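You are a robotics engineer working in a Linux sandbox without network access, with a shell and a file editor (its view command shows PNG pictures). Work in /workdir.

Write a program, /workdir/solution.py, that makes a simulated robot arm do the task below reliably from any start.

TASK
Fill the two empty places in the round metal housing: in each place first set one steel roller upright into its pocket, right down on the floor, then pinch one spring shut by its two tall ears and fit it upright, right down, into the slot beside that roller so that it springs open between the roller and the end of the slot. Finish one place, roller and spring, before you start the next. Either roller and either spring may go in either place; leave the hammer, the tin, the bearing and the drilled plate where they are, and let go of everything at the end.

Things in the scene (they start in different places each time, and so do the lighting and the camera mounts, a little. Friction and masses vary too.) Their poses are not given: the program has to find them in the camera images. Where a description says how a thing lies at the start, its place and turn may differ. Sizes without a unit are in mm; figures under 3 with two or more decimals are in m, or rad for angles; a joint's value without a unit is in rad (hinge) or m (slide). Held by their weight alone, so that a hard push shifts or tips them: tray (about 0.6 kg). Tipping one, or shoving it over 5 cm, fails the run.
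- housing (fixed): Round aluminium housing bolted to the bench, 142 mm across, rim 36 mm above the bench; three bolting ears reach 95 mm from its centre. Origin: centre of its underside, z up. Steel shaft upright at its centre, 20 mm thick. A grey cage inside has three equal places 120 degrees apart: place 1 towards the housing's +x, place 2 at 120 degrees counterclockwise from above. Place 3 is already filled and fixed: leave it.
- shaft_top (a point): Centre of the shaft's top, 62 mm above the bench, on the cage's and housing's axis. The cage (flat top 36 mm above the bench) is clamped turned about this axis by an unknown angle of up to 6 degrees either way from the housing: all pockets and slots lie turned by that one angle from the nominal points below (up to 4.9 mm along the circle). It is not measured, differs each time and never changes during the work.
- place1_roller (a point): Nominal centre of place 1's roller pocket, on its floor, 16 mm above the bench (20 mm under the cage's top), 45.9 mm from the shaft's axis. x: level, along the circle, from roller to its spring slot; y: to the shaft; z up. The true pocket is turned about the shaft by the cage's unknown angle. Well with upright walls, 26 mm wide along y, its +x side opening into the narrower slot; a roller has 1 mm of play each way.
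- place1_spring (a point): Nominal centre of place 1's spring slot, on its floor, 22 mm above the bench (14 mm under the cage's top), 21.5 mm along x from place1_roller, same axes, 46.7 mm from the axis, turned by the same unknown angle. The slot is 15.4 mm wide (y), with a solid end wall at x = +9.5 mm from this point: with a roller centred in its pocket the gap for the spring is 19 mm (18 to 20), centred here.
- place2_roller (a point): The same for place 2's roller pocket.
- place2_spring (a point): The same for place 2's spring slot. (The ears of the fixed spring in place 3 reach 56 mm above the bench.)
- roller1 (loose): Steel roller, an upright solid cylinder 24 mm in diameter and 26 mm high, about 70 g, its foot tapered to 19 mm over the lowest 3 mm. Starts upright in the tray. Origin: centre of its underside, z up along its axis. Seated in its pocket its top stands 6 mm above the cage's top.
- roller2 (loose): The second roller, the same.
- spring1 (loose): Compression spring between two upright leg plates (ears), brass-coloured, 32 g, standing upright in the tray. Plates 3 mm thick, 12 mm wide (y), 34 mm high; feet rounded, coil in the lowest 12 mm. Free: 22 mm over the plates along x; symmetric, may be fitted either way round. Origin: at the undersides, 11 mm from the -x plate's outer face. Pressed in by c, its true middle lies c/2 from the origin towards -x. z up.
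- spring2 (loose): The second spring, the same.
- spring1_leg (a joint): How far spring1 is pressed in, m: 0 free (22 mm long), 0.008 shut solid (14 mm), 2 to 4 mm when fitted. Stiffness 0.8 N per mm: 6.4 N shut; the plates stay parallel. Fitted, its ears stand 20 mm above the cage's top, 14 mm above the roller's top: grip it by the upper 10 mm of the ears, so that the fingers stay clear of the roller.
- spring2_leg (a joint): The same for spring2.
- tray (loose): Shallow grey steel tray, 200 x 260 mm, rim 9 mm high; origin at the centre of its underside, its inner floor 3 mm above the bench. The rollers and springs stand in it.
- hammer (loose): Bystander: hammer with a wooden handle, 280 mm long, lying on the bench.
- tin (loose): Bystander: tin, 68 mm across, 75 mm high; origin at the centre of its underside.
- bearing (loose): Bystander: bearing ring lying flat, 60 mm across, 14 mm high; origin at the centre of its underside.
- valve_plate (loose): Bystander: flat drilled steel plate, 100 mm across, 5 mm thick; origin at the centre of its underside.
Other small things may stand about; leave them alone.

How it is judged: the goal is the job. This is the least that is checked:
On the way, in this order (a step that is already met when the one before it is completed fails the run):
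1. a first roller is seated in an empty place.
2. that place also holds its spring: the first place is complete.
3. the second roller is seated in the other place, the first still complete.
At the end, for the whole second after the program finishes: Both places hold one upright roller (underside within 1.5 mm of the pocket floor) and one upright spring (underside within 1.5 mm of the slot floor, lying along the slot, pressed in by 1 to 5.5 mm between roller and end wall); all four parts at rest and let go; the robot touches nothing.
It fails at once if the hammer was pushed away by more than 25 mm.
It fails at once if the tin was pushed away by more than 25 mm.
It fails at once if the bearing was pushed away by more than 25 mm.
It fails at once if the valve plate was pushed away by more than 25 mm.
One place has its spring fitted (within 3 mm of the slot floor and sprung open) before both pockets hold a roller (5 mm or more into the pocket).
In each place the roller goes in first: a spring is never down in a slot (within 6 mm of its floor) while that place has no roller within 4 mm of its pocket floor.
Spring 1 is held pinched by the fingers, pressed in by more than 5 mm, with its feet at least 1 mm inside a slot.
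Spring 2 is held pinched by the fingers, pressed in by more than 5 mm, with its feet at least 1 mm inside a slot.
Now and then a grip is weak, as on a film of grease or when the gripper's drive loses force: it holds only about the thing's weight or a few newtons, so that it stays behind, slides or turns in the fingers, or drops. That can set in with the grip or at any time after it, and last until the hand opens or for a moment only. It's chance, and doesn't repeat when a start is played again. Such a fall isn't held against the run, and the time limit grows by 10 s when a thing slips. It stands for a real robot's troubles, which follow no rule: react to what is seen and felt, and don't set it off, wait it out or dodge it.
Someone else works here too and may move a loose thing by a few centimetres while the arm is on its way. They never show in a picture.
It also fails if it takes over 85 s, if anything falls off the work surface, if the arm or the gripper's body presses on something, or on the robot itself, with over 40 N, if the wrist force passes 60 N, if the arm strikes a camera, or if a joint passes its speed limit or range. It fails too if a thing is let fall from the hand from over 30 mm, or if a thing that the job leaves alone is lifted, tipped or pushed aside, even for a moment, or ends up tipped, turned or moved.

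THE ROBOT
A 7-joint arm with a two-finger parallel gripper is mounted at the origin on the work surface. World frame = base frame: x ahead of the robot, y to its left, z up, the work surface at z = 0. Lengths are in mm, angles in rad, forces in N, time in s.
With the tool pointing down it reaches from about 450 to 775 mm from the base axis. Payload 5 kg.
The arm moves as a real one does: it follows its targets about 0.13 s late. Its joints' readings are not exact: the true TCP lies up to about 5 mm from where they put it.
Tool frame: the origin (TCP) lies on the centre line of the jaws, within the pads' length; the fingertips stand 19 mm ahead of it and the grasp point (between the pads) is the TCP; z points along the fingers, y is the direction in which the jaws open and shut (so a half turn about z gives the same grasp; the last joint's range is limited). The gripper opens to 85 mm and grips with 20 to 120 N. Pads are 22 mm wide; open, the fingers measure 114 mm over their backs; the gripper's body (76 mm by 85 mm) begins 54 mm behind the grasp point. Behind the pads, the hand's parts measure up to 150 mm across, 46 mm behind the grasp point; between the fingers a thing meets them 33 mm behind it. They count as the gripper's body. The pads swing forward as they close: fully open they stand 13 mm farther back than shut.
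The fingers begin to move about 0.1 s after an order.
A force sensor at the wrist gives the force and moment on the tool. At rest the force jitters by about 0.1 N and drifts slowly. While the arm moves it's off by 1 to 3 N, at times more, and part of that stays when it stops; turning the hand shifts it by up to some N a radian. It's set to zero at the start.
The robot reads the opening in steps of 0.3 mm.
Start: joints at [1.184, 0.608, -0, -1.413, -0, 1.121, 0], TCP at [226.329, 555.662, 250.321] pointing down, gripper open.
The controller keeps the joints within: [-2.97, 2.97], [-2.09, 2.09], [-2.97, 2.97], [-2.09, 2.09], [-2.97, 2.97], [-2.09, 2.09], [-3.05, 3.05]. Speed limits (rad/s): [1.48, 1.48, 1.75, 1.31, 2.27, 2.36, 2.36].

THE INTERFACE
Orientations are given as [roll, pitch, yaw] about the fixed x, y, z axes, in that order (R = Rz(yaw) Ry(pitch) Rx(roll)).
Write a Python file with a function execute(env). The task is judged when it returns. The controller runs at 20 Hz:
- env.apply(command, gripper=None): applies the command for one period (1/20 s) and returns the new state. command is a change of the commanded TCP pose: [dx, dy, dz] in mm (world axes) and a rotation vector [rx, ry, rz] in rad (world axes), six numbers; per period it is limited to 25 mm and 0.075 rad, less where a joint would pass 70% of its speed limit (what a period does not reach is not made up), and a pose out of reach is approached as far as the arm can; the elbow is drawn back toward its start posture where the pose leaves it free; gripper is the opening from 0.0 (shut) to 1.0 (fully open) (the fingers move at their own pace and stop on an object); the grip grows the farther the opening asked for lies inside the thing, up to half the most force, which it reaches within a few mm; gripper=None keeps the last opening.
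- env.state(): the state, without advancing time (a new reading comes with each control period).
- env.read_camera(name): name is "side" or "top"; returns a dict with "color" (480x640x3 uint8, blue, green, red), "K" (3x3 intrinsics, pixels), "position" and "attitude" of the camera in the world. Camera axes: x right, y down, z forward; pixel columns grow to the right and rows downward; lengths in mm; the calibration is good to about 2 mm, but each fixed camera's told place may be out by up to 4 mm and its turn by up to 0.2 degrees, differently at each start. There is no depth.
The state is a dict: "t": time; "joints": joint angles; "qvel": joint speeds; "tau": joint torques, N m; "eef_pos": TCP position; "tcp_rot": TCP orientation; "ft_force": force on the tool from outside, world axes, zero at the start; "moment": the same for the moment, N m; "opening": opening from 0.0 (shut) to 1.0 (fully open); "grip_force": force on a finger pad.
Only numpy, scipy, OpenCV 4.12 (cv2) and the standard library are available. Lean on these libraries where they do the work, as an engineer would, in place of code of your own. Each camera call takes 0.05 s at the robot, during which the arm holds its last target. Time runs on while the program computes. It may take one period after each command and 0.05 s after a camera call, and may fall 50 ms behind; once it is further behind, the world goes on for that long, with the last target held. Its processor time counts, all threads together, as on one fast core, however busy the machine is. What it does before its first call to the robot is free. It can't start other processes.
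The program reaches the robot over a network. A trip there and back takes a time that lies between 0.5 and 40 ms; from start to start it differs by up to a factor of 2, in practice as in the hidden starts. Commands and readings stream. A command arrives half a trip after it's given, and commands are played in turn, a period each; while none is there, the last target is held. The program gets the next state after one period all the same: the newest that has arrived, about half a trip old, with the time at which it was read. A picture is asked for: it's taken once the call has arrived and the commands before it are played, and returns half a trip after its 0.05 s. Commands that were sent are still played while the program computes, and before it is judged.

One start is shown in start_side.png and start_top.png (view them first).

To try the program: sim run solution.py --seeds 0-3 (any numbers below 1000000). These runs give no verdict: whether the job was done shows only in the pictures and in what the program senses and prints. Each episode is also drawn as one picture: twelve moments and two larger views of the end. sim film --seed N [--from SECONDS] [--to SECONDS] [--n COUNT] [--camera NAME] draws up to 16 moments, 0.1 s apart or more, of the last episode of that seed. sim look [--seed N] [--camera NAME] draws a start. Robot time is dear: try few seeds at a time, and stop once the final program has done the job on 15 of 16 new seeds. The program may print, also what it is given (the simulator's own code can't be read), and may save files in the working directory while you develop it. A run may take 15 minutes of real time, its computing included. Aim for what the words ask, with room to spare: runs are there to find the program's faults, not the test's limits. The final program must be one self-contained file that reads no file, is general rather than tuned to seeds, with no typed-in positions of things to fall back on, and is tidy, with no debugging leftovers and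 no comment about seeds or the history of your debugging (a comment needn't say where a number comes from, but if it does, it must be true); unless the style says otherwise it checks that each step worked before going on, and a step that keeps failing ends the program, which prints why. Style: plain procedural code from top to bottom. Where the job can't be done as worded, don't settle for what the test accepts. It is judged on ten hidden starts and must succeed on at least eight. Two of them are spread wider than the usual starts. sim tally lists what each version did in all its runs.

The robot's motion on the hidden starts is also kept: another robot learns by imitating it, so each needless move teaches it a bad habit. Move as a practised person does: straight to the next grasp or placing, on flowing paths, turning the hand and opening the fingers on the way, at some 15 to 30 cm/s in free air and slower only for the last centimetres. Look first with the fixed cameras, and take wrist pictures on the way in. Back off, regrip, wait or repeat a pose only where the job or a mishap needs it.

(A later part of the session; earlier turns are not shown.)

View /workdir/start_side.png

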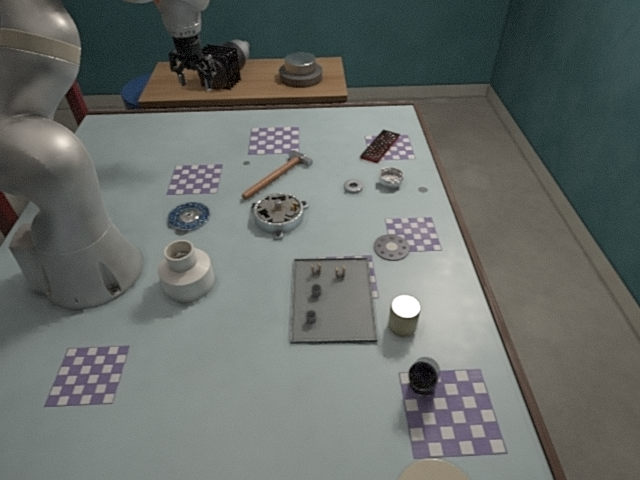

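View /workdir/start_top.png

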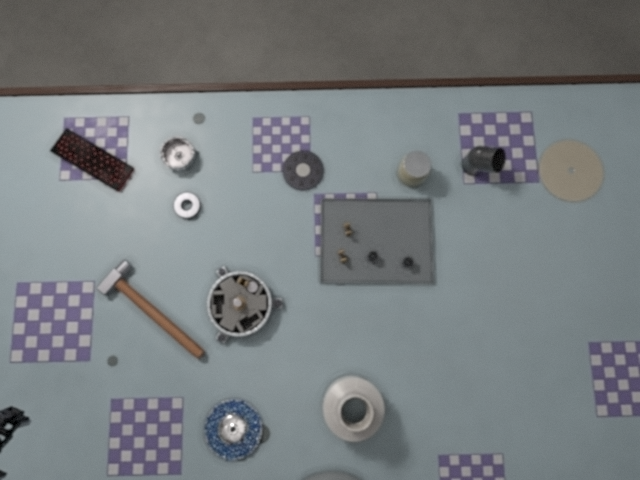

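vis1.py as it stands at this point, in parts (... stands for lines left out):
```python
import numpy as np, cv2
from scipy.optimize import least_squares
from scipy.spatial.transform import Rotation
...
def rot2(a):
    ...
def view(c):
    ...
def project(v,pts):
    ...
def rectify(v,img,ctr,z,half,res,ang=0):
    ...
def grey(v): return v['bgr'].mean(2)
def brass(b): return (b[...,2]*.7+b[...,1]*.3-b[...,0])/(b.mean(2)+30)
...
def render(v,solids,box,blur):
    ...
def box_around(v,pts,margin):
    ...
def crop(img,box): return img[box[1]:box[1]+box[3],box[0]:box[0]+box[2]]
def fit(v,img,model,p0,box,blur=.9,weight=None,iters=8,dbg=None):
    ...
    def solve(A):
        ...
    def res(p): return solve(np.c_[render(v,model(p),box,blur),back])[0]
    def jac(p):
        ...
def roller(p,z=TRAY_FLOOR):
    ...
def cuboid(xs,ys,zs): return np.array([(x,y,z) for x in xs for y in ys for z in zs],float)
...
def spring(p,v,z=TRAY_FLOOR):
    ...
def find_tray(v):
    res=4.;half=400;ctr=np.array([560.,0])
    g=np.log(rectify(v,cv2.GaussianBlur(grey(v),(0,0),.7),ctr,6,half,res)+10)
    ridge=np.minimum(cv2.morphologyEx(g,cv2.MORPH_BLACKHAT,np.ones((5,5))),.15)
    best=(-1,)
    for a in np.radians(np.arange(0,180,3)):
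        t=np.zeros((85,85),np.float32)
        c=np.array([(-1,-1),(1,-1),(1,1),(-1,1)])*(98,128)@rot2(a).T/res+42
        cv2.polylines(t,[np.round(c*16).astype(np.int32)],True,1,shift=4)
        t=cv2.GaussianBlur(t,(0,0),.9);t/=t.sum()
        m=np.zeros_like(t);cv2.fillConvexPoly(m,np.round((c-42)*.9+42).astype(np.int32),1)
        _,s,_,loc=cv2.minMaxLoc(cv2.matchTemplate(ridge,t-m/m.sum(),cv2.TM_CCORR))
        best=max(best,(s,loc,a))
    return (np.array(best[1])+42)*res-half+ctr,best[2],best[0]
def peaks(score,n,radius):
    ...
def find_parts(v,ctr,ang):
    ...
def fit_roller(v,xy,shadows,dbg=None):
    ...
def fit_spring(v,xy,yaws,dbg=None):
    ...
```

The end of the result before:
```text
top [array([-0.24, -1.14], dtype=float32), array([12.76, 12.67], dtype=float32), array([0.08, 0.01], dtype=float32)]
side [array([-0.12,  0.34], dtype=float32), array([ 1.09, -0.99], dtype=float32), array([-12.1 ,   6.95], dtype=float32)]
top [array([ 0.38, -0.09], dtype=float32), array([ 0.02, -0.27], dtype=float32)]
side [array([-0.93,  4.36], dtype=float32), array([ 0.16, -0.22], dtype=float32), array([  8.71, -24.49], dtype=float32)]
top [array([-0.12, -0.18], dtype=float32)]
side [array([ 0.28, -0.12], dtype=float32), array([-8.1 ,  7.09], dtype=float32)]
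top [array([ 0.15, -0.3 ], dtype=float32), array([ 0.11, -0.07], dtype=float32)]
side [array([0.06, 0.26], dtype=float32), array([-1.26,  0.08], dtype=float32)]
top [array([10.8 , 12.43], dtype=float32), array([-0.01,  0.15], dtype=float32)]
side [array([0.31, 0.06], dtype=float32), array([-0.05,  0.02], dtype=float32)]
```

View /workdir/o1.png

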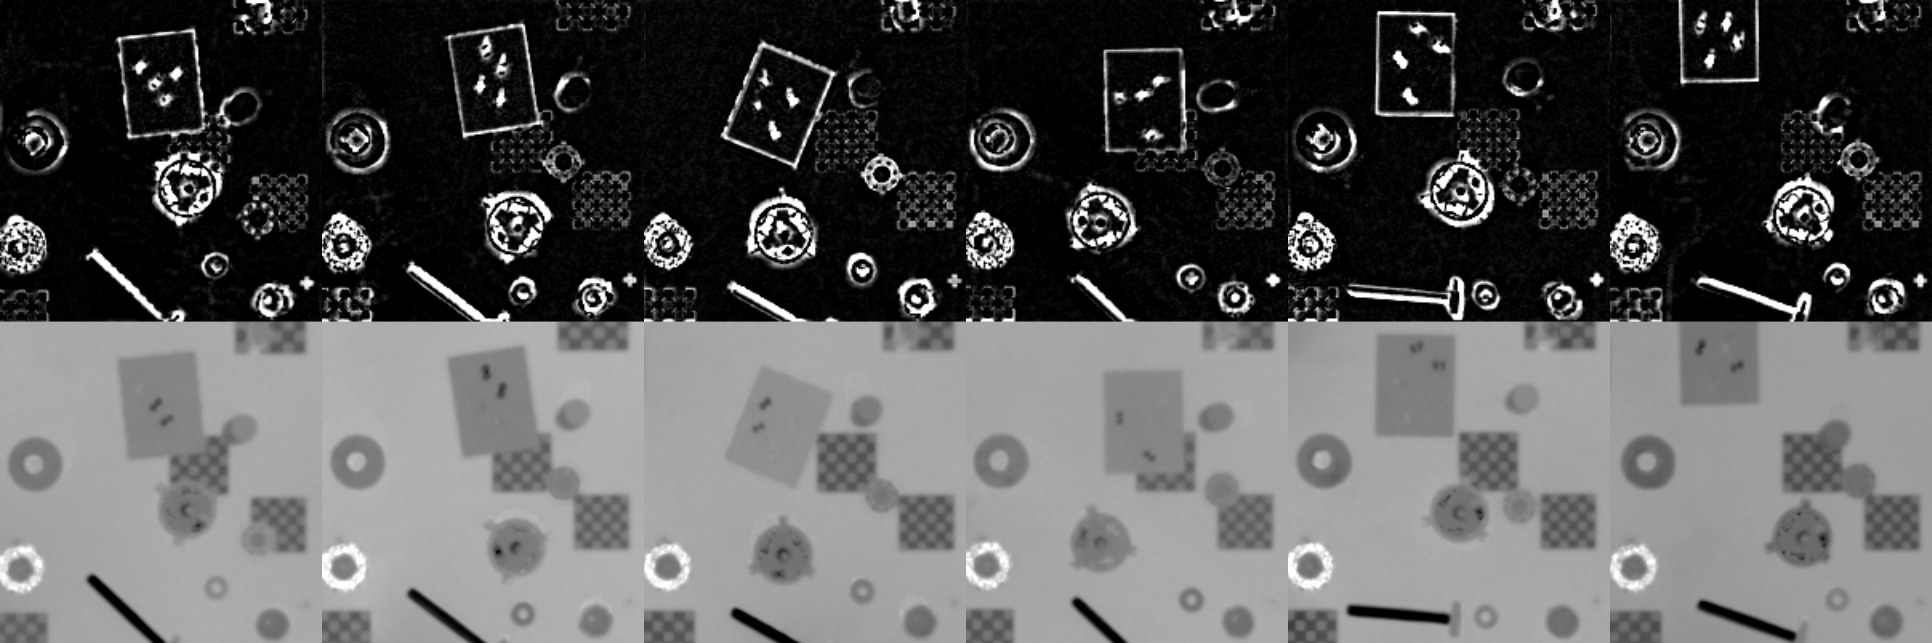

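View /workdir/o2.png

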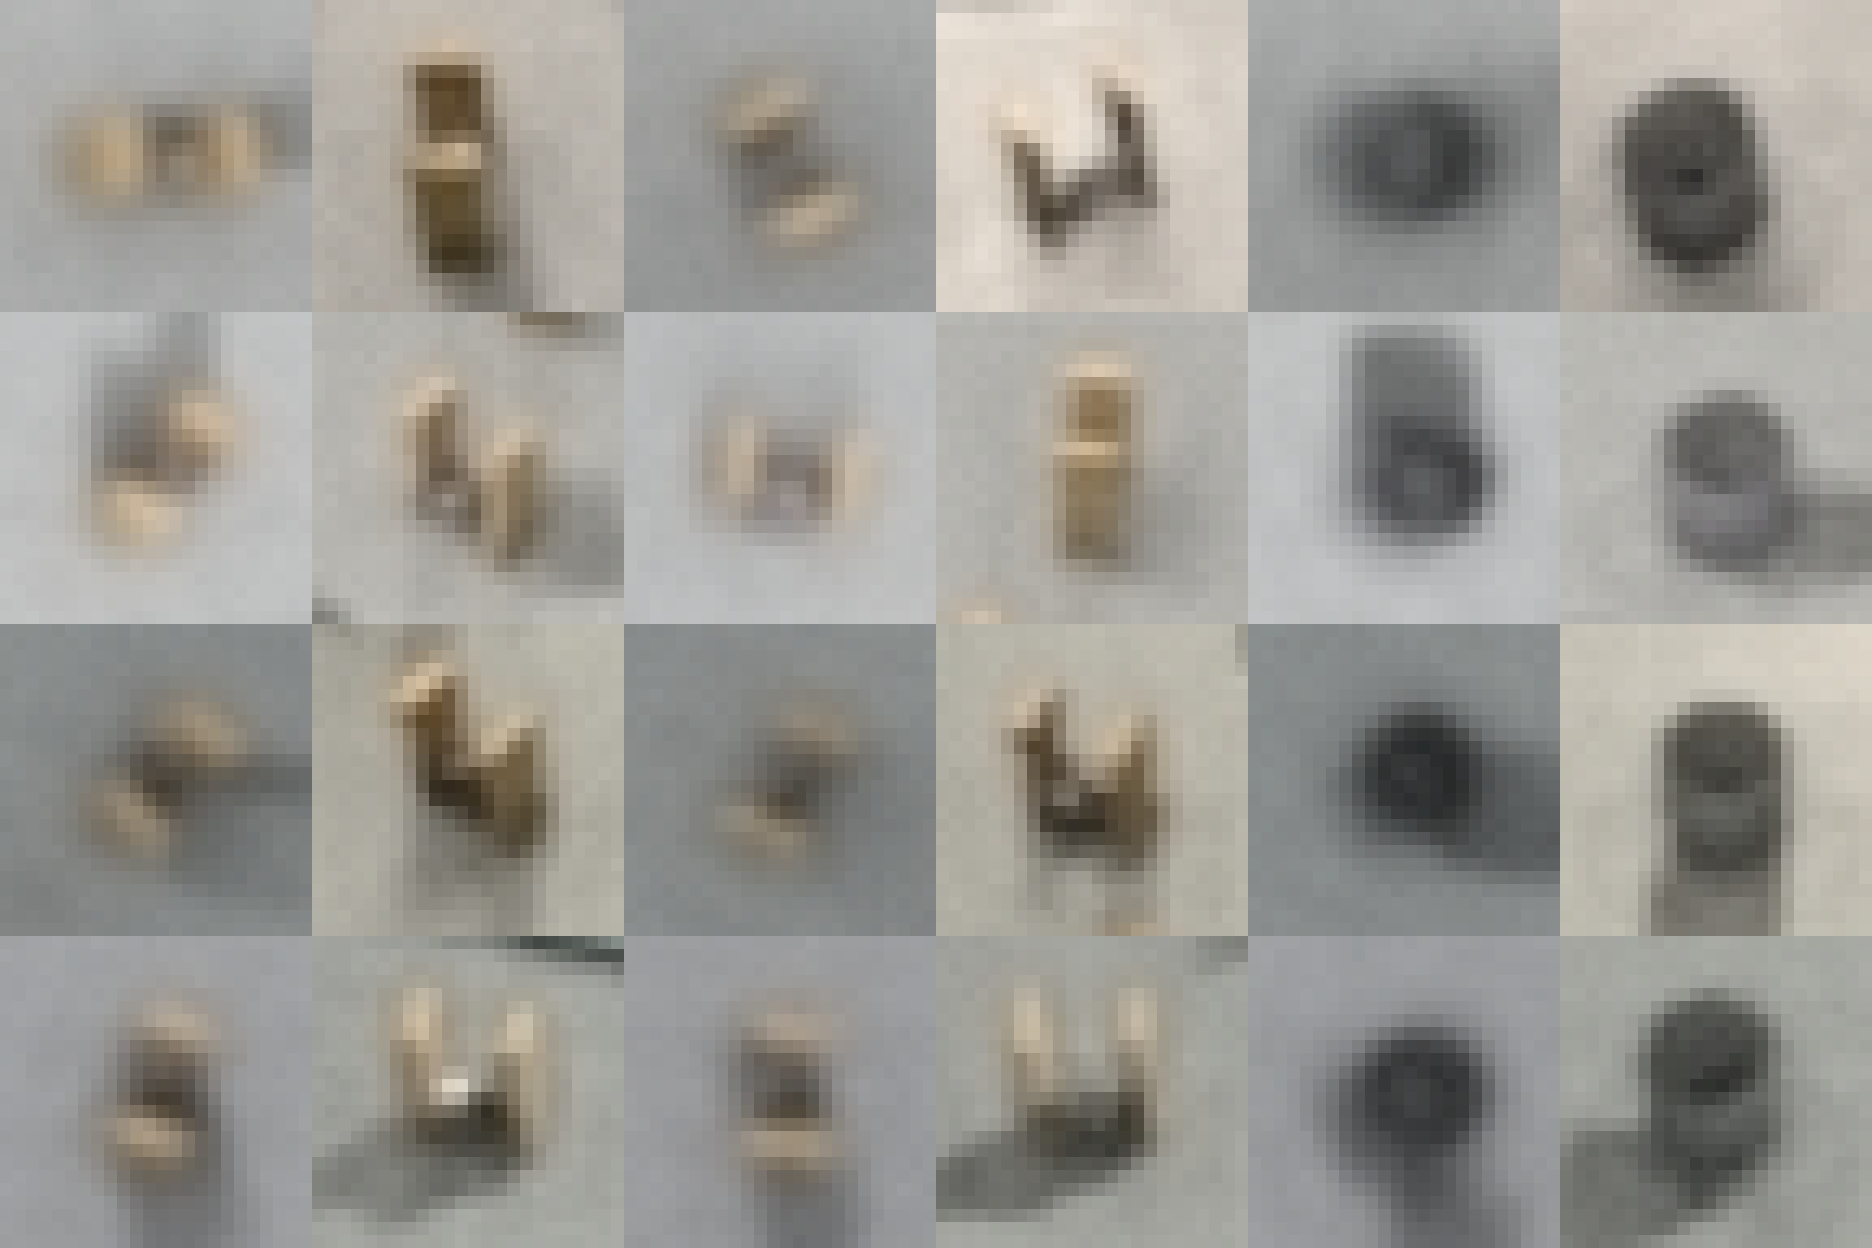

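```bash
cd /workdir; python3 - <<'E'
s=open('vis1.py').read()
s=s.replace("res=4.;half=400;","res=4.;half=560;")
s=s.replace("cv2.matchTemplate(ridge,t-m/m.sum(),cv2.TM_CCORR)","cv2.matchTemplate(ridge,t-2*m/m.sum(),cv2.TM_CCORR)")
open('vis1.py','w').write(s)
E
OMP_NUM_THREADS=1 python3 vis1.py | grep -E 'tray|R|S' | cut -c1-100
cat > rec.py <<'E'
class Rec:
    def __init__(s,env): s.e=env; s.log=[]; s.pics=[]; s.cmd=np.zeros(6)
    def state(s): return s.e.state()
    def apply(s,c,gripper=None):
        st=s.e.apply(c,gripper=gripper); s.cmd=s.cmd+np.array(c); s.log.append((st,s.cmd,gripper)); return st
    def read_camera(s,n):
        c=s.e.read_camera(n); s.pics.append((n,c,s.e.state(),len(s.log))); return c
_execute=execute
def execute(env):
    import pickle,os,traceback
    r=Rec(env)
    try: _execute(r)
    except Exception: traceback.print_exc()
    key=int(r.pics[0][1]['position'][0]*1000)
    k=len(os.listdir('/workdir/L'))
    pickle.dump((r.log,r.pics),open('/workdir/L/%03d_%d.pkl'%(k,key),'wb'))
    print('log',k,key)
E
mkdir -p L
cat > ex_body.py <<'E'
def cage_t(res,half,ang):
    n=int(2*half/res)+1; s=4
    im=np.zeros((n*s,n*s),np.float32)
    for k in (0,1):
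        p=np.array([(32,-22),(58,-22),(58,1.5),(52.7,1.5),(52.7,22),(37.3,22),(37.3,1.5),(32,1.5)])@rot2(ang+k*2*np.pi/3).T
        cv2.fillPoly(im,[np.round(((p+half)/res*s+(s-1)/2)*16).astype(np.int32)],-1,shift=4)
    im=cv2.resize(im,(n,n),interpolation=cv2.INTER_AREA)
    g=np.arange(n)*res-half; r=np.hypot(*np.meshgrid(g,g))
    im[(r>65)&(r<71)]=1
    return cv2.GaussianBlur(im,(0,0),2/res)
def find_cage(v):
    g=grey(v);im=rectify(v,g,(560,50),36,300,2)
    best=max((cv2.minMaxLoc(cv2.matchTemplate(im,cage_t(2,72,a),cv2.TM_CCOEFF_NORMED))[1::2]+(a,) for a in np.radians(np.arange(0,360,5))))
    ctr=np.array(best[1])*2+72-300+np.array([560,50]);a=best[2]
    im=rectify(v,g,ctr,36,76,.5,a)
    b=max((cv2.minMaxLoc(cv2.matchTemplate(im,cage_t(.5,72,x),cv2.TM_CCOEFF_NORMED))[1::2]+(x,) for x in np.radians(np.arange(-3,3.1,.5))))
    return ctr+rot2(a)@(np.array(b[1])*.5-4),a+b[2]
def execute(env):
    np.set_printoptions(precision=2,suppress=True,linewidth=170)
    v=view(env.read_camera('top'));s=view(env.read_camera('side'))
    c,a,_=find_tray(v);ro,sp=find_parts(v,c,a)
    ro=[fit_roller(v,xy,[(15,0),(-8,13),(-8,-13)])[0] for xy,_ in ro]
    sp=[fit_spring(v,xy,[0,1.05,2.1])[0] for xy,_ in sp]
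    H,A=find_cage(v);H2,_=find_cage(s);off=(H2-H)/2
    print(ro,sp,H,A,off)
    st=env.state();cmd=np.r_[st['eef_pos'],st['tcp_rot'][2]]
    S={'st':st}
    def step(t,g=None):
        d=t-cmd;cmd[:]=t;S['st']=env.apply([*d[:3],0,0,d[3]],gripper=g);return S['st']
    def move(t,g=None,sp=200,wait=6):
        t=np.array(t,float);p0=cmd.copy();T=max(np.linalg.norm((t-p0)[:3])/sp*1.6,abs(t-p0)[3]*1.6,.3);n=int(T*20)+1
        for i in range(1,n+1):
            u=i/n;step(p0+(t-p0)*u**3*(10-15*u+6*u*u),g)
        for i in range(wait): step(t,g)
    def touch(dist,lim,sp=.4):
        f0=np.mean([step(cmd.copy())['ft_force'] for _ in range(3)],0);m0=S['st']['moment']
        for i in range(int(dist/sp)):
            st=step(cmd-(0,0,sp,0))
            if np.linalg.norm(st['ft_force']-f0)>lim:break
        for i in range(5):st=step(cmd.copy())
        print('touch t %.2f'%st['t'],cmd,st['eef_pos'],st['ft_force']-f0,(st['moment']-m0)*1000,st['opening']*85,st['grip_force'])
    r=ro[0][:2]+off;others=np.array([ro[1][:2],sp[0][:2],sp[1][:2]])+off
    def clear(y):
        j=np.array([np.sin(y),-np.cos(y)]);return min(np.linalg.norm(others-(r+k*32*j),axis=1).min() for k in(-1,1))
    yaw=max(np.radians(np.arange(0,180,10)),key=lambda y:min(clear(y),42)-abs(y-np.pi/2))
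    move([*r,85,yaw],.55,300);env.read_camera('side');env.read_camera('top')
    move([*r,30,yaw]);env.read_camera('side')
    touch(20,4);env.read_camera('side');zf=S['st']['eef_pos'][2]
    move([*r,zf+21+2,yaw]);move(cmd,.2,wait=12);env.read_camera('side');print(S['st'])
    zg=cmd[2]
    move([*r,zg+50,yaw]);env.read_camera('side')
    p=H+off+rot2(A)@(45,-9)
    move([*p,zg+50,yaw]);env.read_camera('side');env.read_camera('top')
    move([*p,zg+37,yaw]);env.read_camera('side')
    for d in [(-9,0),(-6,0),(-3,0),(0,0),(3,0),(6,0),(0,-6),(0,-3),(0,3),(0,6)]:
        move([*(p+rot2(A)@d),zg+36,yaw],wait=2);print(d,end='');touch(9,3);move([*cmd[:2],zg+36,yaw],wait=0)
    move([*p,zg+70,yaw]);move([*r,zg+70,yaw]);move([*r,zg+1,yaw]);move(cmd,.5);move([*r,zg+50,yaw])
    q=sp[0][:2]+off;y=(sp[0][2]/10+np.pi/2+np.pi/2)%np.pi-np.pi/2
    move([*q,zg+50,y]);env.read_camera('side');env.read_camera('top')
    move([*q,zg+3,y]);env.read_camera('side');move(cmd,0,wait=16);print(S['st']);env.read_camera('side')
    move([*q,zg+50,y]);env.read_camera('side')
    p=H+off+rot2(A)@(45,12.5);y=(A+np.pi/2)%np.pi-np.pi/2
    move([*p,zg+60,y]);env.read_camera('side');env.read_camera('top')
    for d in [(-8,0),(-6,0),(-4,0),(-2,0),(0,0),(2,0),(4,0),(6,0),(0,5),(0,8)]:
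        move([*(p+rot2(A)@d),zg+39,y],wait=2);print(d,end='');touch(8,3);move([*cmd[:2],zg+39,y],wait=0)
    env.read_camera('side')
E
(sed '/^if __name__/,$d' vis1.py; cat ex_body.py rec.py) > ex.py; sim run ex.py --seeds 2 --film; ls pics
```

```text
tray [584. 252.] 111.0 0.048 0.07
  R 0.47 [465.7 306.2 -30.2  -4.6] [14.5 15.2] 0.64 side [ 10.    9.  -25.6   7.2] 0.57
  R 0.41 [497.3 130.6 -22.6  23.8] [-10.4  -2.1] 0.31 side [  6.2   5.6 -63.7 -15.1] 0.19
  S 0.20 [525.9 153.9 -25.6] [2.7 0.2] 0.74 side [-16.2   5.2  34.5] 0.38
  S 0.09 [514.7 157.4 -14.2] [18.5 -5.2] 0.55 side [  1.7   3.3 -33.5] 0.21
tray [552. 244.] 135.0 0.06 0.07
  R 0.33 [670.5 234.9 -33.4 -26.7] [-0.3 -9.1] 0.28 side [ 15.2   0.8 -37.1  -4.3] 0.37
  R 0.26 [602.2 148.8  -9.6  -3. ] [ 14.8 -11.8] 0.46 side [ 5.9 -4.9  2.7  3.8] 0.12
  S 0.04 [678.5 270.   62.8] [-0.8  0.6] 0.53 side [  5.8 -17.6 -88.3] 0.38
  S 0.03 [564.3 378.1  42.4] [-9.  -5.9] 0.25 side [-8.2 -1.2 -1.6] 0.62
tray [ 552. -164.] 177.0 0.049 0.06
  R 0.65 [ 518.1 -178.5   17.5   -1.2] [-3.   1.9] 0.98 side [ 1.6 -2.3  1.4  1.1] 0.81
  R 0.63 [ 494.4 -229.9   18.3   -1.9] [-2.   1.3] 0.98 side [ 1.5 -3.   0.1  2.5] 0.82
  S 0.12 [ 575.1 -157.6  139.9] [-1.2  1.7] 0.92 side [ 0.2  0.8 -1.9] 0.91
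  S 0.07 [ 590.4 -100.5   82.8] [-1.2 -4.5] 0.90 side [-0.2  2.4 -0.4] 0.95
tray [544. 260.] 126.0 0.043 0.07
  R 0.66 [617.  238.4   0.1 -19. ] [-2.7 -2.4] 0.50 side [  1.1   6.1   3.9 -33.7] 0.11
  R 0.43 [671.1 300.5 -19.4   1.9] [12.5  4.3] 0.54 side [1.4 1.7 1.1 1.3] 0.33
  S 0.09 [597.  173.4 121.2] [ 10.1 -13.9] 0.73 side [ -5.1  20.5 -15.5] 0.65
  S 0.09 [619.3 213.1   5.6] [-0.   2.2] 0.34 side [ -8.1 -30.8  55.5] 0.29
tray [ 508. -276.] 162.0 0.043 0.07
  R 0.69 [ 529.  -282.9  -14.1  -22.8] [1.3 3.7] 0.96 side [ 1.3 -1.8  1.   4.8] 0.94
  R 0.61 [ 446.5 -314.7  -15.6  -21.8] [0.8 4.1] 0.96 side [ 1.2 -1.4  1.   2.8] 0.93
  S 0.11 [ 532.  -364.   153.7] [-0.  -0.2] 0.94 side [ 0.4  5.8 -3.4] 0.93
  S 0.10 [ 492.5 -210.7   41.1] [3.9 2.2] 0.84 side [ 0.8  4.7 -4.3] 0.91
tray [ 492. -140.] 24.0 0.052 0.06
  R 0.71 [ 528.  -146.6   -4.8  -22.9] [-1.2  3.1] 0.97 side [-0.3 -0.6  1.2  3.4] 0.97
  R 0.65 [484.2 -64.1  -6.3 -21.6] [-1.2  2.2] 0.96 side [-0.5 -0.3  1.3  1.5] 0.91
  S 0.11 [ 460.6 -194.1  138.1] [-1.2  1. ] 0.93 side [-1.1  3.9 -1.9] 0.92
  S 0.08 [ 443.3 -135.4  -26.8] [ 4.7 -2.2] 0.91 side [-1.3  4.  -0.7] 0.82
tray [ 504. -224.] 159.0 0.054 0.07
  R 0.77 [ 518.7 -308.4  -18.3  -10.5] [-1.  3.] 0.97 side [-0.6 -0.2 -0.9  1. ] 0.87
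  R 0.70 [ 519.8 -248.   -18.7   -9.8] [-0.2  1.4] 0.96 side [-0.4 -0.2 -0.1  1.3] 0.89
  S 0.11 [ 522.4 -143.1  -12.8] [ 4.  -1.3] 0.91 side [ -1.6   5.7 -11.3] 0.90
  S 0.09 [ 468.2 -193.1   -1.6] [ 5.8 -0.1] 0.88 side [-1.9  6.  -8.5] 0.89
tray [600. 304.] 135.0 0.046 0.06
  R 0.61 [574.4 164.9  -2.9   0.1] [-0.1 -3.3] 0.48 side [  4.1  -9.4 -10.4   2.5] 0.52
  R 0.41 [718.2 290.8   1.6  31.1] [ 3.7 -8.9] 0.60 side [  7.    1.5 -16.2  -4.7] 0.40
  S 0.05 [608.9 430.5  43.5] [-6.7 -7.8] 0.22 side [-8.   8.7 -0.5] 0.65
  S 0.04 [595.3 418.7  42.4] [1.  1.6] 0.23 side [-2.4  6.4 -5.6] 0.35
tray [444. 244.] 96.0 0.038 0.07
  R 0.50 [550.4 345.9 -25.4   3.1] [1.8 6.4] 0.62 side [-3.9 -8.8 -4.1 -6.2] 0.42
  R 0.45 [535.8 343.8 -38.9   2.5] [25.   8.3] 0.49 side [ 10.7  -5.3 -67.1 -19.7] 0.53
  S 0.35 [394.5 323.6 179. ] [3.  0.6] 0.36 side [ 0.4 -4.2 -6.9] 0.30
  S 0.35 [429.3 326.9   9.7] [-2.  -0.2] 0.39 side [ 2.9 -4.5 15.2] 0.32
tray [540. 244.] 111.0 0.043 0.06
  R 0.57 [552.3 157.9 -24.2  27.7] [-2.2 -3.8] 0.45 side [ 11.8 -18.3  -4.7  11.3] 0.09
  R 0.53 [612.7 370.7 -34.1  -4.4] [-3.7  7.4] 0.57 side [-9.   4.6  9.2  2.9] 0.40
  S 0.10 [588.5 172.6  42.8] [-5.8 -2.3] 0.43 side [  0.   12.6 -18.4] 0.17
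  S 0.09 [614.6 188.9  66.3] [-7.8  3.2] 0.21 side [ 7.3 -1.4 12.1] 0.17
seed 2: ran (65.15 s, 0.64 s of it while the program computed)
  peaks (forces smoothed over 0.04 s; joint_speed as a share of its limit): {'wrist_N': 51.37, 'joint_speed': 0.51}
  printed:
    [array([ 528.03, -146.65,   -4.8 ,  -23.24]), array([484.25, -64.06,  -6.46, -22.41])] [array([ 460.62, -194.08,   24.1 ]), array([ 442.84, -135.17,   -4.68])] [504.43 178.25] 3.621558197888234 [-1.12  0.22]
    touch t 7.76 [ 526.9  -146.44   20.4     1.57] [ 527.17 -146.47   21.4 ] [-13.18   3.55  49.25] [ 822.03 2126.07   34.15] 46.70620608899298 24.623431497020647
    {'t': 9.425, 'joints': array([-0.27,  0.82, -0.01, -1.68,  0.01,  0.64, -1.85]), 'qvel': array([-0., -0., -0., -0.,  0.,  0., -0.]), 'tau': array([ -0.02, -54.54,  -0.8 ,  14.38,  -0.42,  -0.62,   0.02]), 'eef_pos': array([ 527.03, -146.47,   44.65]), 'tcp_rot': array([3.14, 0.  , 1.57]), 'ft_force': array([-1.44,  0.07, 11.03]), 'moment': array([ 0.14,  0.45, -0.  ]), 'grip_force': 58.33421626361087, 'opening': 0.23648711943793913}
    (-9, 0)touch t 15.41 [467.22 169.83  76.4    1.57] [467.38 169.86  77.08] [-8.14 -3.19 38.39] [-644.32 1717.13   11.29] 19.8057962529274 63.347009061835706
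    (-6, 0)touch t 17.11 [464.56 168.44  76.4    1.57] [464.76 168.48  77.03] [-6.81 -3.17 34.35] [-597.31 1379.5     9.05] 19.8057962529274 62.904941397719085
    (-3, 0)touch t 18.81 [461.9  167.06  76.4    1.57] [462.07 167.03  76.9 ] [-4.99 -2.93 27.98] [-614.33 1051.3    21.53] 19.8057962529274 62.09529766310425
    (0, 0)touch t 20.71 [459.24 165.67  74.8    1.57] [458.7  165.51  74.83] [-7.   -2.17 10.4 ] [-459.16 1653.83  -16.69] 19.8057962529274 60.03440295578912
    (3, 0)touch t 23.01 [456.58 164.29  71.6    1.57] [456.46 164.31  71.59] [-1.14  0.71  0.55] [134.06 212.55  -5.86] 19.8057962529274 58.80409150617197
    (6, 0)touch t 25.01 [453.91 162.9   74.     1.57] [454.47 163.22  74.3 ] [3.79 3.09 6.71] [ 708.64 -785.21  -14.05] 19.8057962529274 59.58483651978895
    (0, -6)touch t 26.76 [456.47 170.99  76.     1.57] [456.68 170.76  76.42] [-3.06 -6.55 23.13] [-1178.9    701.21    -0.09] 19.8057962529274 61.60670209676027
    (0, -3)touch t 28.61 [457.85 168.33  75.2    1.57] [457.46 168.15  75.21] [-4.61 -2.32  6.8 ] [-535.22 1124.01    0.95] 19.8057962529274 59.6244233334437
    (0, 3)touch t 30.36 [460.62 163.01  76.     1.57] [460.7  163.21  76.36] [-4.26  1.39 19.42] [260.32 907.39  24.66] 19.8057962529274 61.184571131598204
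    (0, 6)touch t 32.06 [462.01 160.35  76.4    1.57] [462.15 160.54  76.83] [-4.66  1.43 22.78] [156.48 905.96  12.95] 19.8057962529274 61.55807734614882
    {'t': 41.7583, 'joints': array([-0.34,  0.75, -0.07, -1.83,  0.09,  0.56, -1.31]), 'qvel': array([-0.02, -0.  ,  0.02, -0.  , -0.03, -0.  ,  0.02]), 'tau': array([  0.05, -50.25,  -1.74,  12.2 ,  -0.35,  -0.18,   0.01]), 'eef_pos': array([ 459.69, -193.95,   47.61]), 'tcp_rot': array([ 3.14, -0.  ,  0.84]), 'ft_force': array([-0.6 ,  0.14,  9.72]), 'moment': array([0.05, 0.14, 0.  ]), 'grip_force': 61.3795530796051, 'opening': 0.12172131147540982}
    (-8, 0)touch t 47.08 [476.26 150.29  79.8    0.48] [476.65 150.45  80.41] [-3.41 -0.62 28.81] [-124.34  792.14  -17.79] 10.346311475409834 62.925177812576294
    (-6, 0)touch t 48.73 [474.49 149.37  79.8    0.48] [474.82 149.5   80.38] [-3.68 -1.2  27.73] [-154.95  844.76   -2.83] 10.346311475409834 62.86551117897034
    (-4, 0)touch t 50.38 [472.71 148.45  79.8    0.48] [472.98 148.54  80.33] [-4.07 -0.64 26.37] [-215.48  879.48    8.76] 10.346311475409834 62.69407868385315
    (-2, 0)touch t 52.08 [470.94 147.52  79.4    0.48] [471.21 147.62  80.01] [-4.97 -1.67 31.21] [-319.51 1139.13  -10.63] 10.346311475409834 63.14104914665222
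    (0, 0)touch t 53.77 [469.16 146.6   79.4    0.48] [469.31 146.65  79.8 ] [-3.5  -0.31 20.08] [-218.54  760.4    -1.72] 10.346311475409834 62.17081546783447
    (2, 0)touch t 55.98 [467.39 145.68  75.4    0.48] [467.34 145.72  75.42] [-0.42  1.02  0.78] [138.14  84.54  -3.22] 10.346311475409834 60.413026213645935
    (4, 0)touch t 58.17 [465.62 144.75  75.4    0.48] [465.58 144.78  75.43] [-0.72  0.93  0.39] [123.96  60.09   1.93] 10.346311475409834 60.41599988937378
    (6, 0)touch t 60.02 [463.84 143.83  78.2    0.48] [464.09 143.99  78.32] [2.06 1.82 0.84] [ 437.25 -505.75   14.46] 10.346311475409834 60.4776406288147
    (0, 5)touch t 61.67 [471.47 142.17  79.8    0.48] [471.8  142.36  80.34] [-3.22  0.65 25.73] [ 61.3  755.09 -12.45] 10.346311475409834 62.878657579422
    (0, 8)touch t 63.38 [472.86 139.5   79.4    0.48] [473.26 139.33  79.77] [ 0.67 -3.95 15.48] [-960.55 -161.07    7.76] 10.346311475409834 61.492515206336975
    log 0 401620
seed 2 drawn, picture: /workdir/pics/film_11_2.png
1 run
film_11_2.png
```

View /workdir/pics/film_11_2.png

```bash
cd /workdir; python3 -c "import matplotlib; print(matplotlib.__version__)"; cat > lg.py <<'E'
import pickle,glob,sys,numpy as np
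np.set_printoptions(precision=2,suppress=True,linewidth=190,floatmode='fixed')
def load(k): return pickle.load(open(glob.glob('/workdir/L/%03d_*'%k)[0],'rb'))
if __name__=='__main__':
    log,pics=load(int(sys.argv[1]));p0=pics[0][2]['eef_pos']
    a=[float(x) for x in sys.argv[2:]]
    for s,c,g in log:
        if any(a[i]<=s['t']<=a[i+1] for i in range(0,len(a),2)):
            print('%.2f'%s['t'],c[:3]+p0,s['eef_pos']-c[:3]-p0,s['ft_force'],(s['moment']*1000).round().astype(int),'%.1f %.1f'%(s['opening']*85,s['grip_force']),g if g is None else round(g*85,1))
E
python3 lg.py 0 4.6 5.3 6.7 9.5 20.1 20.9 40.8 41.8 53.2 53.9
```

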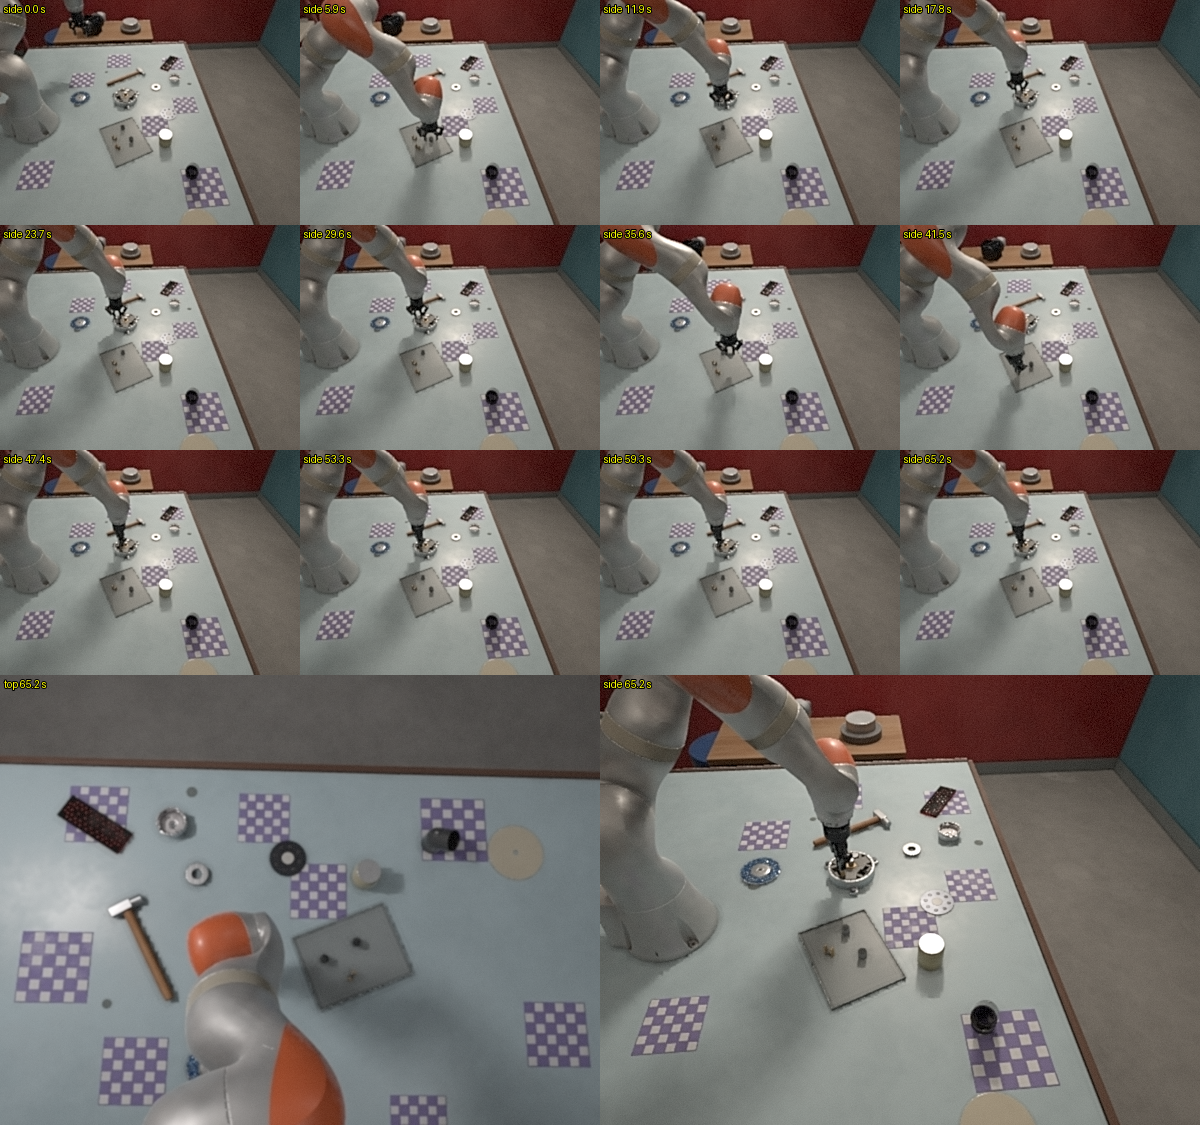

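```text
4.61 [ 525.92 -144.15   85.54] [-2.09  4.85  1.13] [ 0.42 -0.98  0.10] [-34  -9  -2] 46.7 0.0 46.8
4.66 [ 526.33 -145.09   85.32] [-1.64  3.81  0.89] [ 0.16 -0.43  0.30] [-21  -9  -2] 46.7 0.0 46.8
4.71 [ 526.60 -145.74   85.16] [-1.25  2.86  0.67] [ 0.43 -0.81  0.41] [-23 -12  16] 46.7 0.0 46.8
4.76 [ 526.78 -146.14   85.07] [-0.90  2.05  0.48] [ 0.42 -0.14 -0.23] [-22  -6   6] 46.7 0.0 46.8
4.81 [ 526.87 -146.35   85.02] [-0.61  1.37  0.31] [ 0.65  0.18 -0.47] [-20 -17   2] 46.7 0.0 46.8
4.86 [ 526.90 -146.43   85.00] [-0.37  0.82  0.19] [ 0.69 -0.22 -0.21] [-20  -6  -1] 46.7 0.0 46.8
4.91 [ 526.91 -146.44   85.00] [-0.21  0.44  0.10] [ 0.32 -0.23 -0.16] [-11  -7  -5] 46.7 0.0 46.8
4.96 [ 526.91 -146.44   85.00] [-0.11  0.21  0.04] [ 0.11 -0.22 -0.19] [-12 -12  -6] 46.7 0.0 46.8
5.01 [ 526.91 -146.44   85.00] [-0.05  0.09  0.02] [ 0.31 -0.18 -0.06] [ -6   2 -10] 46.7 0.0 46.8
5.06 [ 526.91 -146.44   85.00] [-0.03  0.05  0.00] [ 0.22  0.13 -0.07] [ 4 -8 -1] 46.7 0.0 46.8
5.11 [ 526.91 -146.44   85.00] [-0.01  0.02  0.01] [ 0.35 -0.14 -0.19] [-6 -5  0] 46.7 0.0 46.8
5.16 [ 526.91 -146.44   85.00] [-0.01  0.01 -0.01] [0.06 0.05 0.10] [-2  4  2] 46.7 0.0 46.8
5.21 [ 526.91 -146.44   85.00] [-0.01  0.01 -0.00] [ 0.18 -0.10  0.28] [-6 -2  7] 46.7 0.0 46.8
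6.71 [ 526.91 -146.44   26.80] [-0.00  0.00  1.08] [ 0.36 -0.12 -0.31] [-12  -6 -20] 46.7 0.0 None
6.76 [ 526.91 -146.44   26.40] [-0.00 -0.00  1.09] [ 0.53 -0.07 -0.19] [-11  -1  -5] 46.7 0.0 None
6.81 [ 526.91 -146.44   26.00] [0.00 0.01 1.08] [ 0.67 -0.22  0.14] [ 1 -7  8] 46.7 0.0 None
6.86 [ 526.91 -146.44   25.60] [-0.00  0.00  1.09] [0.33 0.04 0.34] [-8 -3  6] 46.7 0.0 None
6.91 [ 526.91 -146.44   25.20] [ 0.00 -0.00  1.08] [0.06 0.10 0.12] [-17  -4  -2] 46.7 0.0 None
6.96 [ 526.91 -146.44   24.80] [0.00 0.00 1.09] [0.21 0.24 0.19] [-16   3   4] 46.7 0.0 None
7.01 [ 526.91 -146.44   24.40] [-0.00  0.01  1.08] [ 0.23 -0.10  0.36] [-14 -11   0] 46.7 0.0 None
7.06 [ 526.91 -146.44   24.00] [-0.00 -0.00  1.08] [ 0.13 -0.08  0.25] [-4 -5 -5] 46.7 0.0 None
7.11 [ 526.91 -146.44   23.60] [0.00 0.00 1.09] [-0.01 -0.15  0.34] [ -8 -11  -5] 46.7 0.0 None
7.16 [ 526.91 -146.44   23.20] [-0.00  0.00  1.09] [-0.09 -0.05  0.27] [ 2 -5 14] 46.7 0.0 None
7.21 [ 526.91 -146.44   22.80] [-0.01  0.00  1.08] [-0.28  0.06  0.45] [ 3 -9  4] 46.7 0.0 None
7.26 [ 526.91 -146.44   22.40] [ 0.00 -0.00  1.09] [-0.43 -0.11  0.24] [ -6 -16  -5] 46.7 0.0 None
7.31 [ 526.91 -146.44   22.00] [ 0.00 -0.00  1.09] [-0.26 -0.03  0.42] [ -6 -18  -9] 46.7 0.0 None
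7.36 [ 526.91 -146.44   21.60] [-0.00  0.01  1.08] [-0.32  0.33  0.15] [-6 -6  8] 46.7 0.0 None
7.41 [ 526.91 -146.44   21.20] [0.00 0.00 1.09] [-0.23  0.23  0.28] [-4 -4  1] 46.7 0.0 None
7.46 [ 526.91 -146.44   20.80] [-0.00  0.01  1.08] [-0.50  0.41  3.28] [   4 -115   10] 46.7 2.0 None
7.51 [ 526.91 -146.44   20.40] [ 0.12 -0.01  1.26] [-4.32  1.53 19.02] [296 415  36] 46.7 9.6 None
7.56 [ 526.91 -146.44   20.40] [ 0.19 -0.02  1.11] [-8.53  2.49 34.38] [ 532 1139   43] 46.7 17.1 None
7.61 [ 526.91 -146.44   20.40] [ 0.22 -0.04  1.04] [-10.78   3.40  43.76] [ 710 1682   39] 46.7 21.7 None
7.66 [ 526.91 -146.44   20.40] [ 0.24 -0.03  1.02] [-12.04   3.70  47.17] [ 765 1949   34] 46.7 23.5 None
7.71 [ 526.91 -146.44   20.40] [ 0.26 -0.04  1.01] [-12.83   3.84  48.53] [ 801 2052   43] 46.7 24.3 None
7.76 [ 526.91 -146.44   20.40] [ 0.26 -0.03  1.00] [-13.01   3.69  49.26] [ 825 2116   39] 46.7 24.6 None
7.88 [ 526.91 -146.44   20.96] [ 0.25 -0.05  0.44] [-13.18   3.61  49.45] [ 790 2162   47] 46.7 24.8 None
7.92 [ 526.91 -146.44   23.87] [ 0.21 -0.07 -2.40] [-11.86   2.91  41.57] [ 620 1901   50] 46.7 21.0 None
7.97 [ 526.91 -146.44   29.23] [ 0.11 -0.07 -7.34] [-4.01 -0.06  6.19] [ 40 627   8] 46.7 3.3 None
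8.03 [ 526.91 -146.44   35.57] [ -0.05  -0.00 -12.06] [-0.21 -0.05 -1.41] [-2  9 -3] 46.7 0.0 None
8.07 [ 526.91 -146.44   40.93] [ -0.13   0.04 -13.82] [-0.64  0.27 -0.21] [-4  3 -2] 46.7 0.0 None
8.12 [ 526.91 -146.44   43.84] [ -0.09   0.04 -11.90] [0.04 0.12 0.89] [-2 -8 -8] 46.7 0.0 None
8.18 [ 526.91 -146.44   44.40] [ 0.03 -0.01 -7.65] [-0.10 -0.36  0.80] [10  8  4] 46.7 0.0 None
8.22 [ 526.91 -146.44   44.40] [ 0.14 -0.04 -4.01] [-0.26 -0.56  1.24] [-7  4  1] 46.7 0.0 None
8.28 [ 526.91 -146.44   44.40] [ 0.17 -0.05 -1.89] [-0.21 -0.34  0.85] [ -1 -13  -2] 46.7 0.0 None
8.32 [ 526.91 -146.44   44.40] [ 0.13 -0.04 -0.85] [ 0.18 -0.04  0.05] [-7  2 -1] 46.7 0.0 None
8.38 [ 526.91 -146.44   44.40] [ 0.09 -0.02 -0.38] [-0.11 -0.06 -0.09] [ 6  5 -3] 46.7 0.0 None
8.43 [ 526.91 -146.44   44.40] [ 0.05 -0.01 -0.17] [ 0.43 -0.25  0.08] [-1  3 -4] 46.7 0.0 None
8.47 [ 526.91 -146.44   44.40] [ 0.02  0.00 -0.08] [ 0.51 -0.24 -0.08] [3 1 0] 46.7 0.0 None
8.53 [ 526.91 -146.44   44.40] [ 0.02  0.00 -0.04] [ 0.52 -0.17 -0.28] [-3  8 -8] 46.7 0.0 17.0
8.57 [ 526.91 -146.44   44.40] [ 0.01 -0.00 -0.01] [ 0.41 -0.17 -0.40] [-13   3 -14] 46.7 0.0 17.0
8.62 [ 526.91 -146.44   44.40] [-0.00 -0.00 -0.01] [ 0.42 -0.37 -0.21] [-13   1  -8] 43.2 0.0 17.0
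8.68 [ 526.91 -146.44   44.40] [-0.00  0.00 -0.01] [ 0.43 -0.13 -0.28] [-1 -5 -3] 36.1 0.0 17.0
8.72 [ 526.91 -146.44   44.40] [-0.00  0.01 -0.01] [ 0.42 -0.26 -0.44] [ -6  -5 -11] 28.7 0.0 17.0
8.78 [ 526.91 -146.44   44.40] [0.02 0.00 0.02] [-0.08 -0.10 14.51] [ 83 173   6] 21.3 34.7 17.0
8.82 [ 526.91 -146.44   44.40] [ 0.12 -0.03  0.24] [-1.42  0.10 11.30] [144 484  -5] 20.1 58.3 17.0
8.88 [ 526.91 -146.44   44.40] [ 0.12 -0.04  0.25] [-1.30  0.11 10.88] [134 456   8] 20.1 58.3 17.0
8.93 [ 526.91 -146.44   44.40] [ 0.11 -0.03  0.25] [-1.46  0.12 10.91] [131 451  -2] 20.1 58.3 17.0
8.97 [ 526.91 -146.44   44.40] [ 0.13 -0.03  0.26] [-1.31  0.02 11.13] [138 447   7] 20.1 58.3 17.0
9.03 [ 526.91 -146.44   44.40] [ 0.12 -0.03  0.25] [-1.50  0.12 10.94] [138 459   5] 20.1 58.3 17.0
9.07 [ 526.91 -146.44   44.40] [ 0.12 -0.03  0.25] [-1.54  0.16 11.10] [137 456  -2] 20.1 58.3 17.0
9.12 [ 526.91 -146.44   44.40] [ 0.12 -0.03  0.25] [-1.25  0.02 10.87] [133 454  11] 20.1 58.3 17.0
9.18 [ 526.91 -146.44   44.40] [ 0.12 -0.02  0.25] [-1.36  0.19 10.94] [133 455   9] 20.1 58.3 17.0
9.22 [ 526.91 -146.44   44.40] [ 0.12 -0.03  0.25] [-1.19  0.07 10.81] [132 458  -6] 20.1 58.3 17.0
9.28 [ 526.91 -146.44   44.40] [ 0.12 -0.02  0.25] [-1.18  0.06 10.98] [128 469   0] 20.1 58.3 17.0
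9.32 [ 526.91 -146.44   44.40] [ 0.12 -0.02  0.25] [-1.24 -0.00 11.00] [134 459   5] 20.1 58.3 17.0
9.38 [ 526.91 -146.44   44.40] [ 0.12 -0.04  0.25] [-1.42  0.09 10.89] [124 466  14] 20.1 58.3 17.0
9.43 [ 526.91 -146.44   44.40] [ 0.12 -0.03  0.25] [-1.44  0.07 11.03] [142 446  -1] 20.1 58.3 17.0
20.11 [459.24 165.67  77.60] [-0.03 -0.01  1.06] [-0.21 -0.06 -1.24] [ 2 -3  3] 19.8 58.7 None
20.16 [459.24 165.67  77.20] [-0.02 -0.00  1.06] [-0.18 -0.08 -1.04] [ 2  7 -2] 19.8 58.7 None
20.21 [459.24 165.67  76.80] [-0.02  0.00  1.06] [-0.22  0.08 -1.07] [-4 -1  8] 19.8 58.7 None
20.26 [459.24 165.67  76.40] [-0.02 -0.00  1.07] [-0.05 -0.09 -0.93] [-3 -4 -3] 19.8 58.7 None
20.31 [459.24 165.67  76.00] [-0.03  0.00  1.06] [-0.08 -0.18 -0.68] [-11  17  -1] 19.8 58.8 None
20.36 [459.24 165.67  75.60] [-0.04 -0.02  1.07] [-0.92 -0.57 -0.05] [-75 164   9] 19.8 58.9 None
20.41 [459.24 165.67  75.20] [-0.11 -0.04  1.06] [-1.79 -0.95  1.48] [-164  427    1] 19.8 59.0 None
20.46 [459.24 165.67  74.80] [-0.19 -0.07  1.07] [-3.35 -1.12  4.00] [-255  768   -3] 19.8 59.3 None
20.51 [459.24 165.67  74.80] [-0.31 -0.11  0.67] [-5.18 -1.67  6.16] [-345 1143   -1] 19.8 59.6 None
20.56 [459.24 165.67  74.80] [-0.42 -0.13  0.34] [-6.07 -1.98  8.23] [-421 1432    4] 19.8 59.8 None
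20.61 [459.24 165.67  74.80] [-0.49 -0.15  0.16] [-6.78 -2.02  9.08] [-442 1574    7] 19.8 60.0 None
20.66 [459.24 165.67  74.80] [-0.52 -0.16  0.08] [-7.02 -2.20  9.42] [-467 1633    6] 19.8 60.0 None
20.71 [459.24 165.67  74.80] [-0.54 -0.16  0.04] [-7.16 -2.22  9.67] [-472 1656    0] 19.8 60.0 None
20.76 [459.24 165.67  74.93] [-0.54 -0.15 -0.11] [-7.43 -2.29  9.77] [-470 1685   19] 19.8 60.0 None
20.81 [459.24 165.67  75.61] [-0.56 -0.16 -0.78] [-7.35 -2.29  8.99] [-452 1658    4] 19.8 60.0 None
20.86 [459.24 165.67  76.86] [-0.57 -0.16 -1.89] [-6.40 -1.95  4.33] [-356 1465   -4] 19.8 59.5 None
40.81 [ 459.49 -193.87   47.40] [ 0.00 -0.00  0.01] [-0.33 -0.10 -0.36] [-5 -1  4] 31.6 0.0 0
40.86 [ 459.49 -193.87   47.40] [-0.01  0.01  0.00] [-0.44 -0.10 -0.12] [14 -1 -6] 24.2 0.0 0
40.91 [ 459.49 -193.87   47.40] [ 0.03 -0.01  0.02] [-0.18 -0.03  4.28] [ 7 -1  1] 16.8 4.7 0
40.96 [ 459.49 -193.87   47.40] [ 0.10 -0.03  0.12] [-1.34  1.05 13.36] [262 331  -4] 10.3 61.5 0
41.01 [ 459.49 -193.87   47.40] [ 0.17 -0.07  0.20] [-0.73  0.17  9.63] [ 70 132  -4] 10.3 61.4 0
41.06 [ 459.49 -193.87   47.40] [ 0.19 -0.07  0.20] [-0.64  0.33  9.39] [ 74 133 -11] 10.3 61.4 0
41.11 [ 459.49 -193.87   47.40] [ 0.18 -0.08  0.21] [-0.65  0.20  9.28] [ 67 118  -7] 10.3 61.4 0
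41.16 [ 459.49 -193.87   47.40] [ 0.18 -0.07  0.21] [-0.58  0.23  9.51] [ 73 137   4] 10.3 61.4 0
41.21 [ 459.49 -193.87   47.40] [ 0.19 -0.08  0.21] [-0.74  0.09  9.31] [ 61 113  -1] 10.3 61.4 0
41.26 [ 459.49 -193.87   47.40] [ 0.18 -0.07  0.21] [-0.56  0.16  9.45] [ 61 132   3] 10.3 61.4 0
41.31 [ 459.49 -193.87   47.40] [ 0.18 -0.07  0.20] [-0.69  0.22  9.38] [ 58 128  -2] 10.3 61.4 0
41.36 [ 459.49 -193.87   47.40] [ 0.18 -0.08  0.21] [-0.79  0.21  9.28] [ 51 123  -8] 10.3 61.4 0
41.41 [ 459.49 -193.87   47.40] [ 0.18 -0.08  0.21] [-0.70  0.12  9.35] [ 57 131   8] 10.3 61.4 0
41.46 [ 459.49 -193.87   47.40] [ 0.18 -0.08  0.21] [-0.60  0.22  9.29] [ 68 126  16] 10.3 61.4 0
41.51 [ 459.49 -193.87   47.40] [ 0.19 -0.08  0.21] [-0.59  0.25  9.44] [ 59 127  -7] 10.3 61.4 0
41.56 [ 459.49 -193.87   47.40] [ 0.19 -0.09  0.21] [-0.66  0.10  9.46] [ 53 141   0] 10.3 61.4 0
41.61 [ 459.49 -193.87   47.40] [ 0.19 -0.08  0.22] [-0.72  0.27  9.36] [ 61 125  -2] 10.3 61.4 0
41.66 [ 459.49 -193.87   47.40] [ 0.19 -0.09  0.21] [-0.75  0.13  9.47] [ 63 122   5] 10.3 61.4 0
41.71 [ 459.49 -193.87   47.40] [ 0.19 -0.08  0.22] [-0.73  0.19  9.63] [ 44 136  -2] 10.3 61.4 0
41.76 [ 459.49 -193.87   47.40] [ 0.20 -0.08  0.21] [-0.60  0.14  9.72] [ 54 137   2] 10.3 61.4 0
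53.23 [469.17 146.60  81.80] [-0.00  0.00  1.00] [-0.24 -0.49 -0.46] [ -1  -2 -15] 10.3 60.4 None
53.27 [469.17 146.60  81.40] [-0.01  0.00  1.04] [-0.37 -0.37 -0.76] [ 6 -6 -3] 10.3 60.4 None
53.33 [469.17 146.60  81.00] [-0.00  0.01  1.07] [-0.53 -0.19 -0.00] [  5 -11 -11] 10.3 60.4 None
53.38 [469.17 146.60  80.60] [-0.00 -0.00  1.08] [-0.30 -0.24 -0.48] [ 6 -7  0] 10.3 60.4 None
53.42 [469.17 146.60  80.20] [-0.01  0.00  1.07] [ 0.10 -0.09 -0.68] [  9   9 -11] 10.3 60.4 None
53.48 [469.17 146.60  79.80] [-0.01  0.01  1.08] [-0.30 -0.53 -0.42] [ 10  12 -13] 10.3 60.5 None
53.52 [469.17 146.60  79.40] [0.01 0.01 1.11] [-1.09 -0.56  4.60] [-38 182   0] 10.3 60.9 None
53.58 [469.17 146.60  79.40] [0.05 0.02 0.80] [-2.29 -0.71 11.90] [-142  453  -11] 10.3 61.5 None
53.62 [469.17 146.60  79.40] [0.08 0.03 0.58] [-3.52 -0.79 16.99] [-210  648  -16] 10.3 61.9 None
53.67 [469.17 146.60  79.40] [0.12 0.04 0.48] [-3.62 -0.94 18.94] [-212  732    5] 10.3 62.1 None
53.73 [469.17 146.60  79.40] [0.13 0.04 0.42] [-3.71 -1.13 19.47] [-217  752   -2] 10.3 62.2 None
53.77 [469.17 146.60  79.40] [0.14 0.05 0.40] [-3.88 -0.97 19.65] [-218  766   -7] 10.3 62.2 None
53.83 [469.17 146.60  79.49] [0.15 0.05 0.29] [-3.95 -1.00 19.93] [-231  783    2] 10.3 62.2 None
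53.88 [469.17 146.60  79.98] [ 0.15  0.05 -0.18] [-3.71 -1.00 19.02] [-218  754    1] 10.3 62.1 None
Traceback (most recent call last):
  File "<string>", line 1, in <module>
    import matplotlib; print(matplotlib.__version__)
    ^^^^^^^^^^^^^^^^^
ModuleNotFoundError: No module named 'matplotlib'
```

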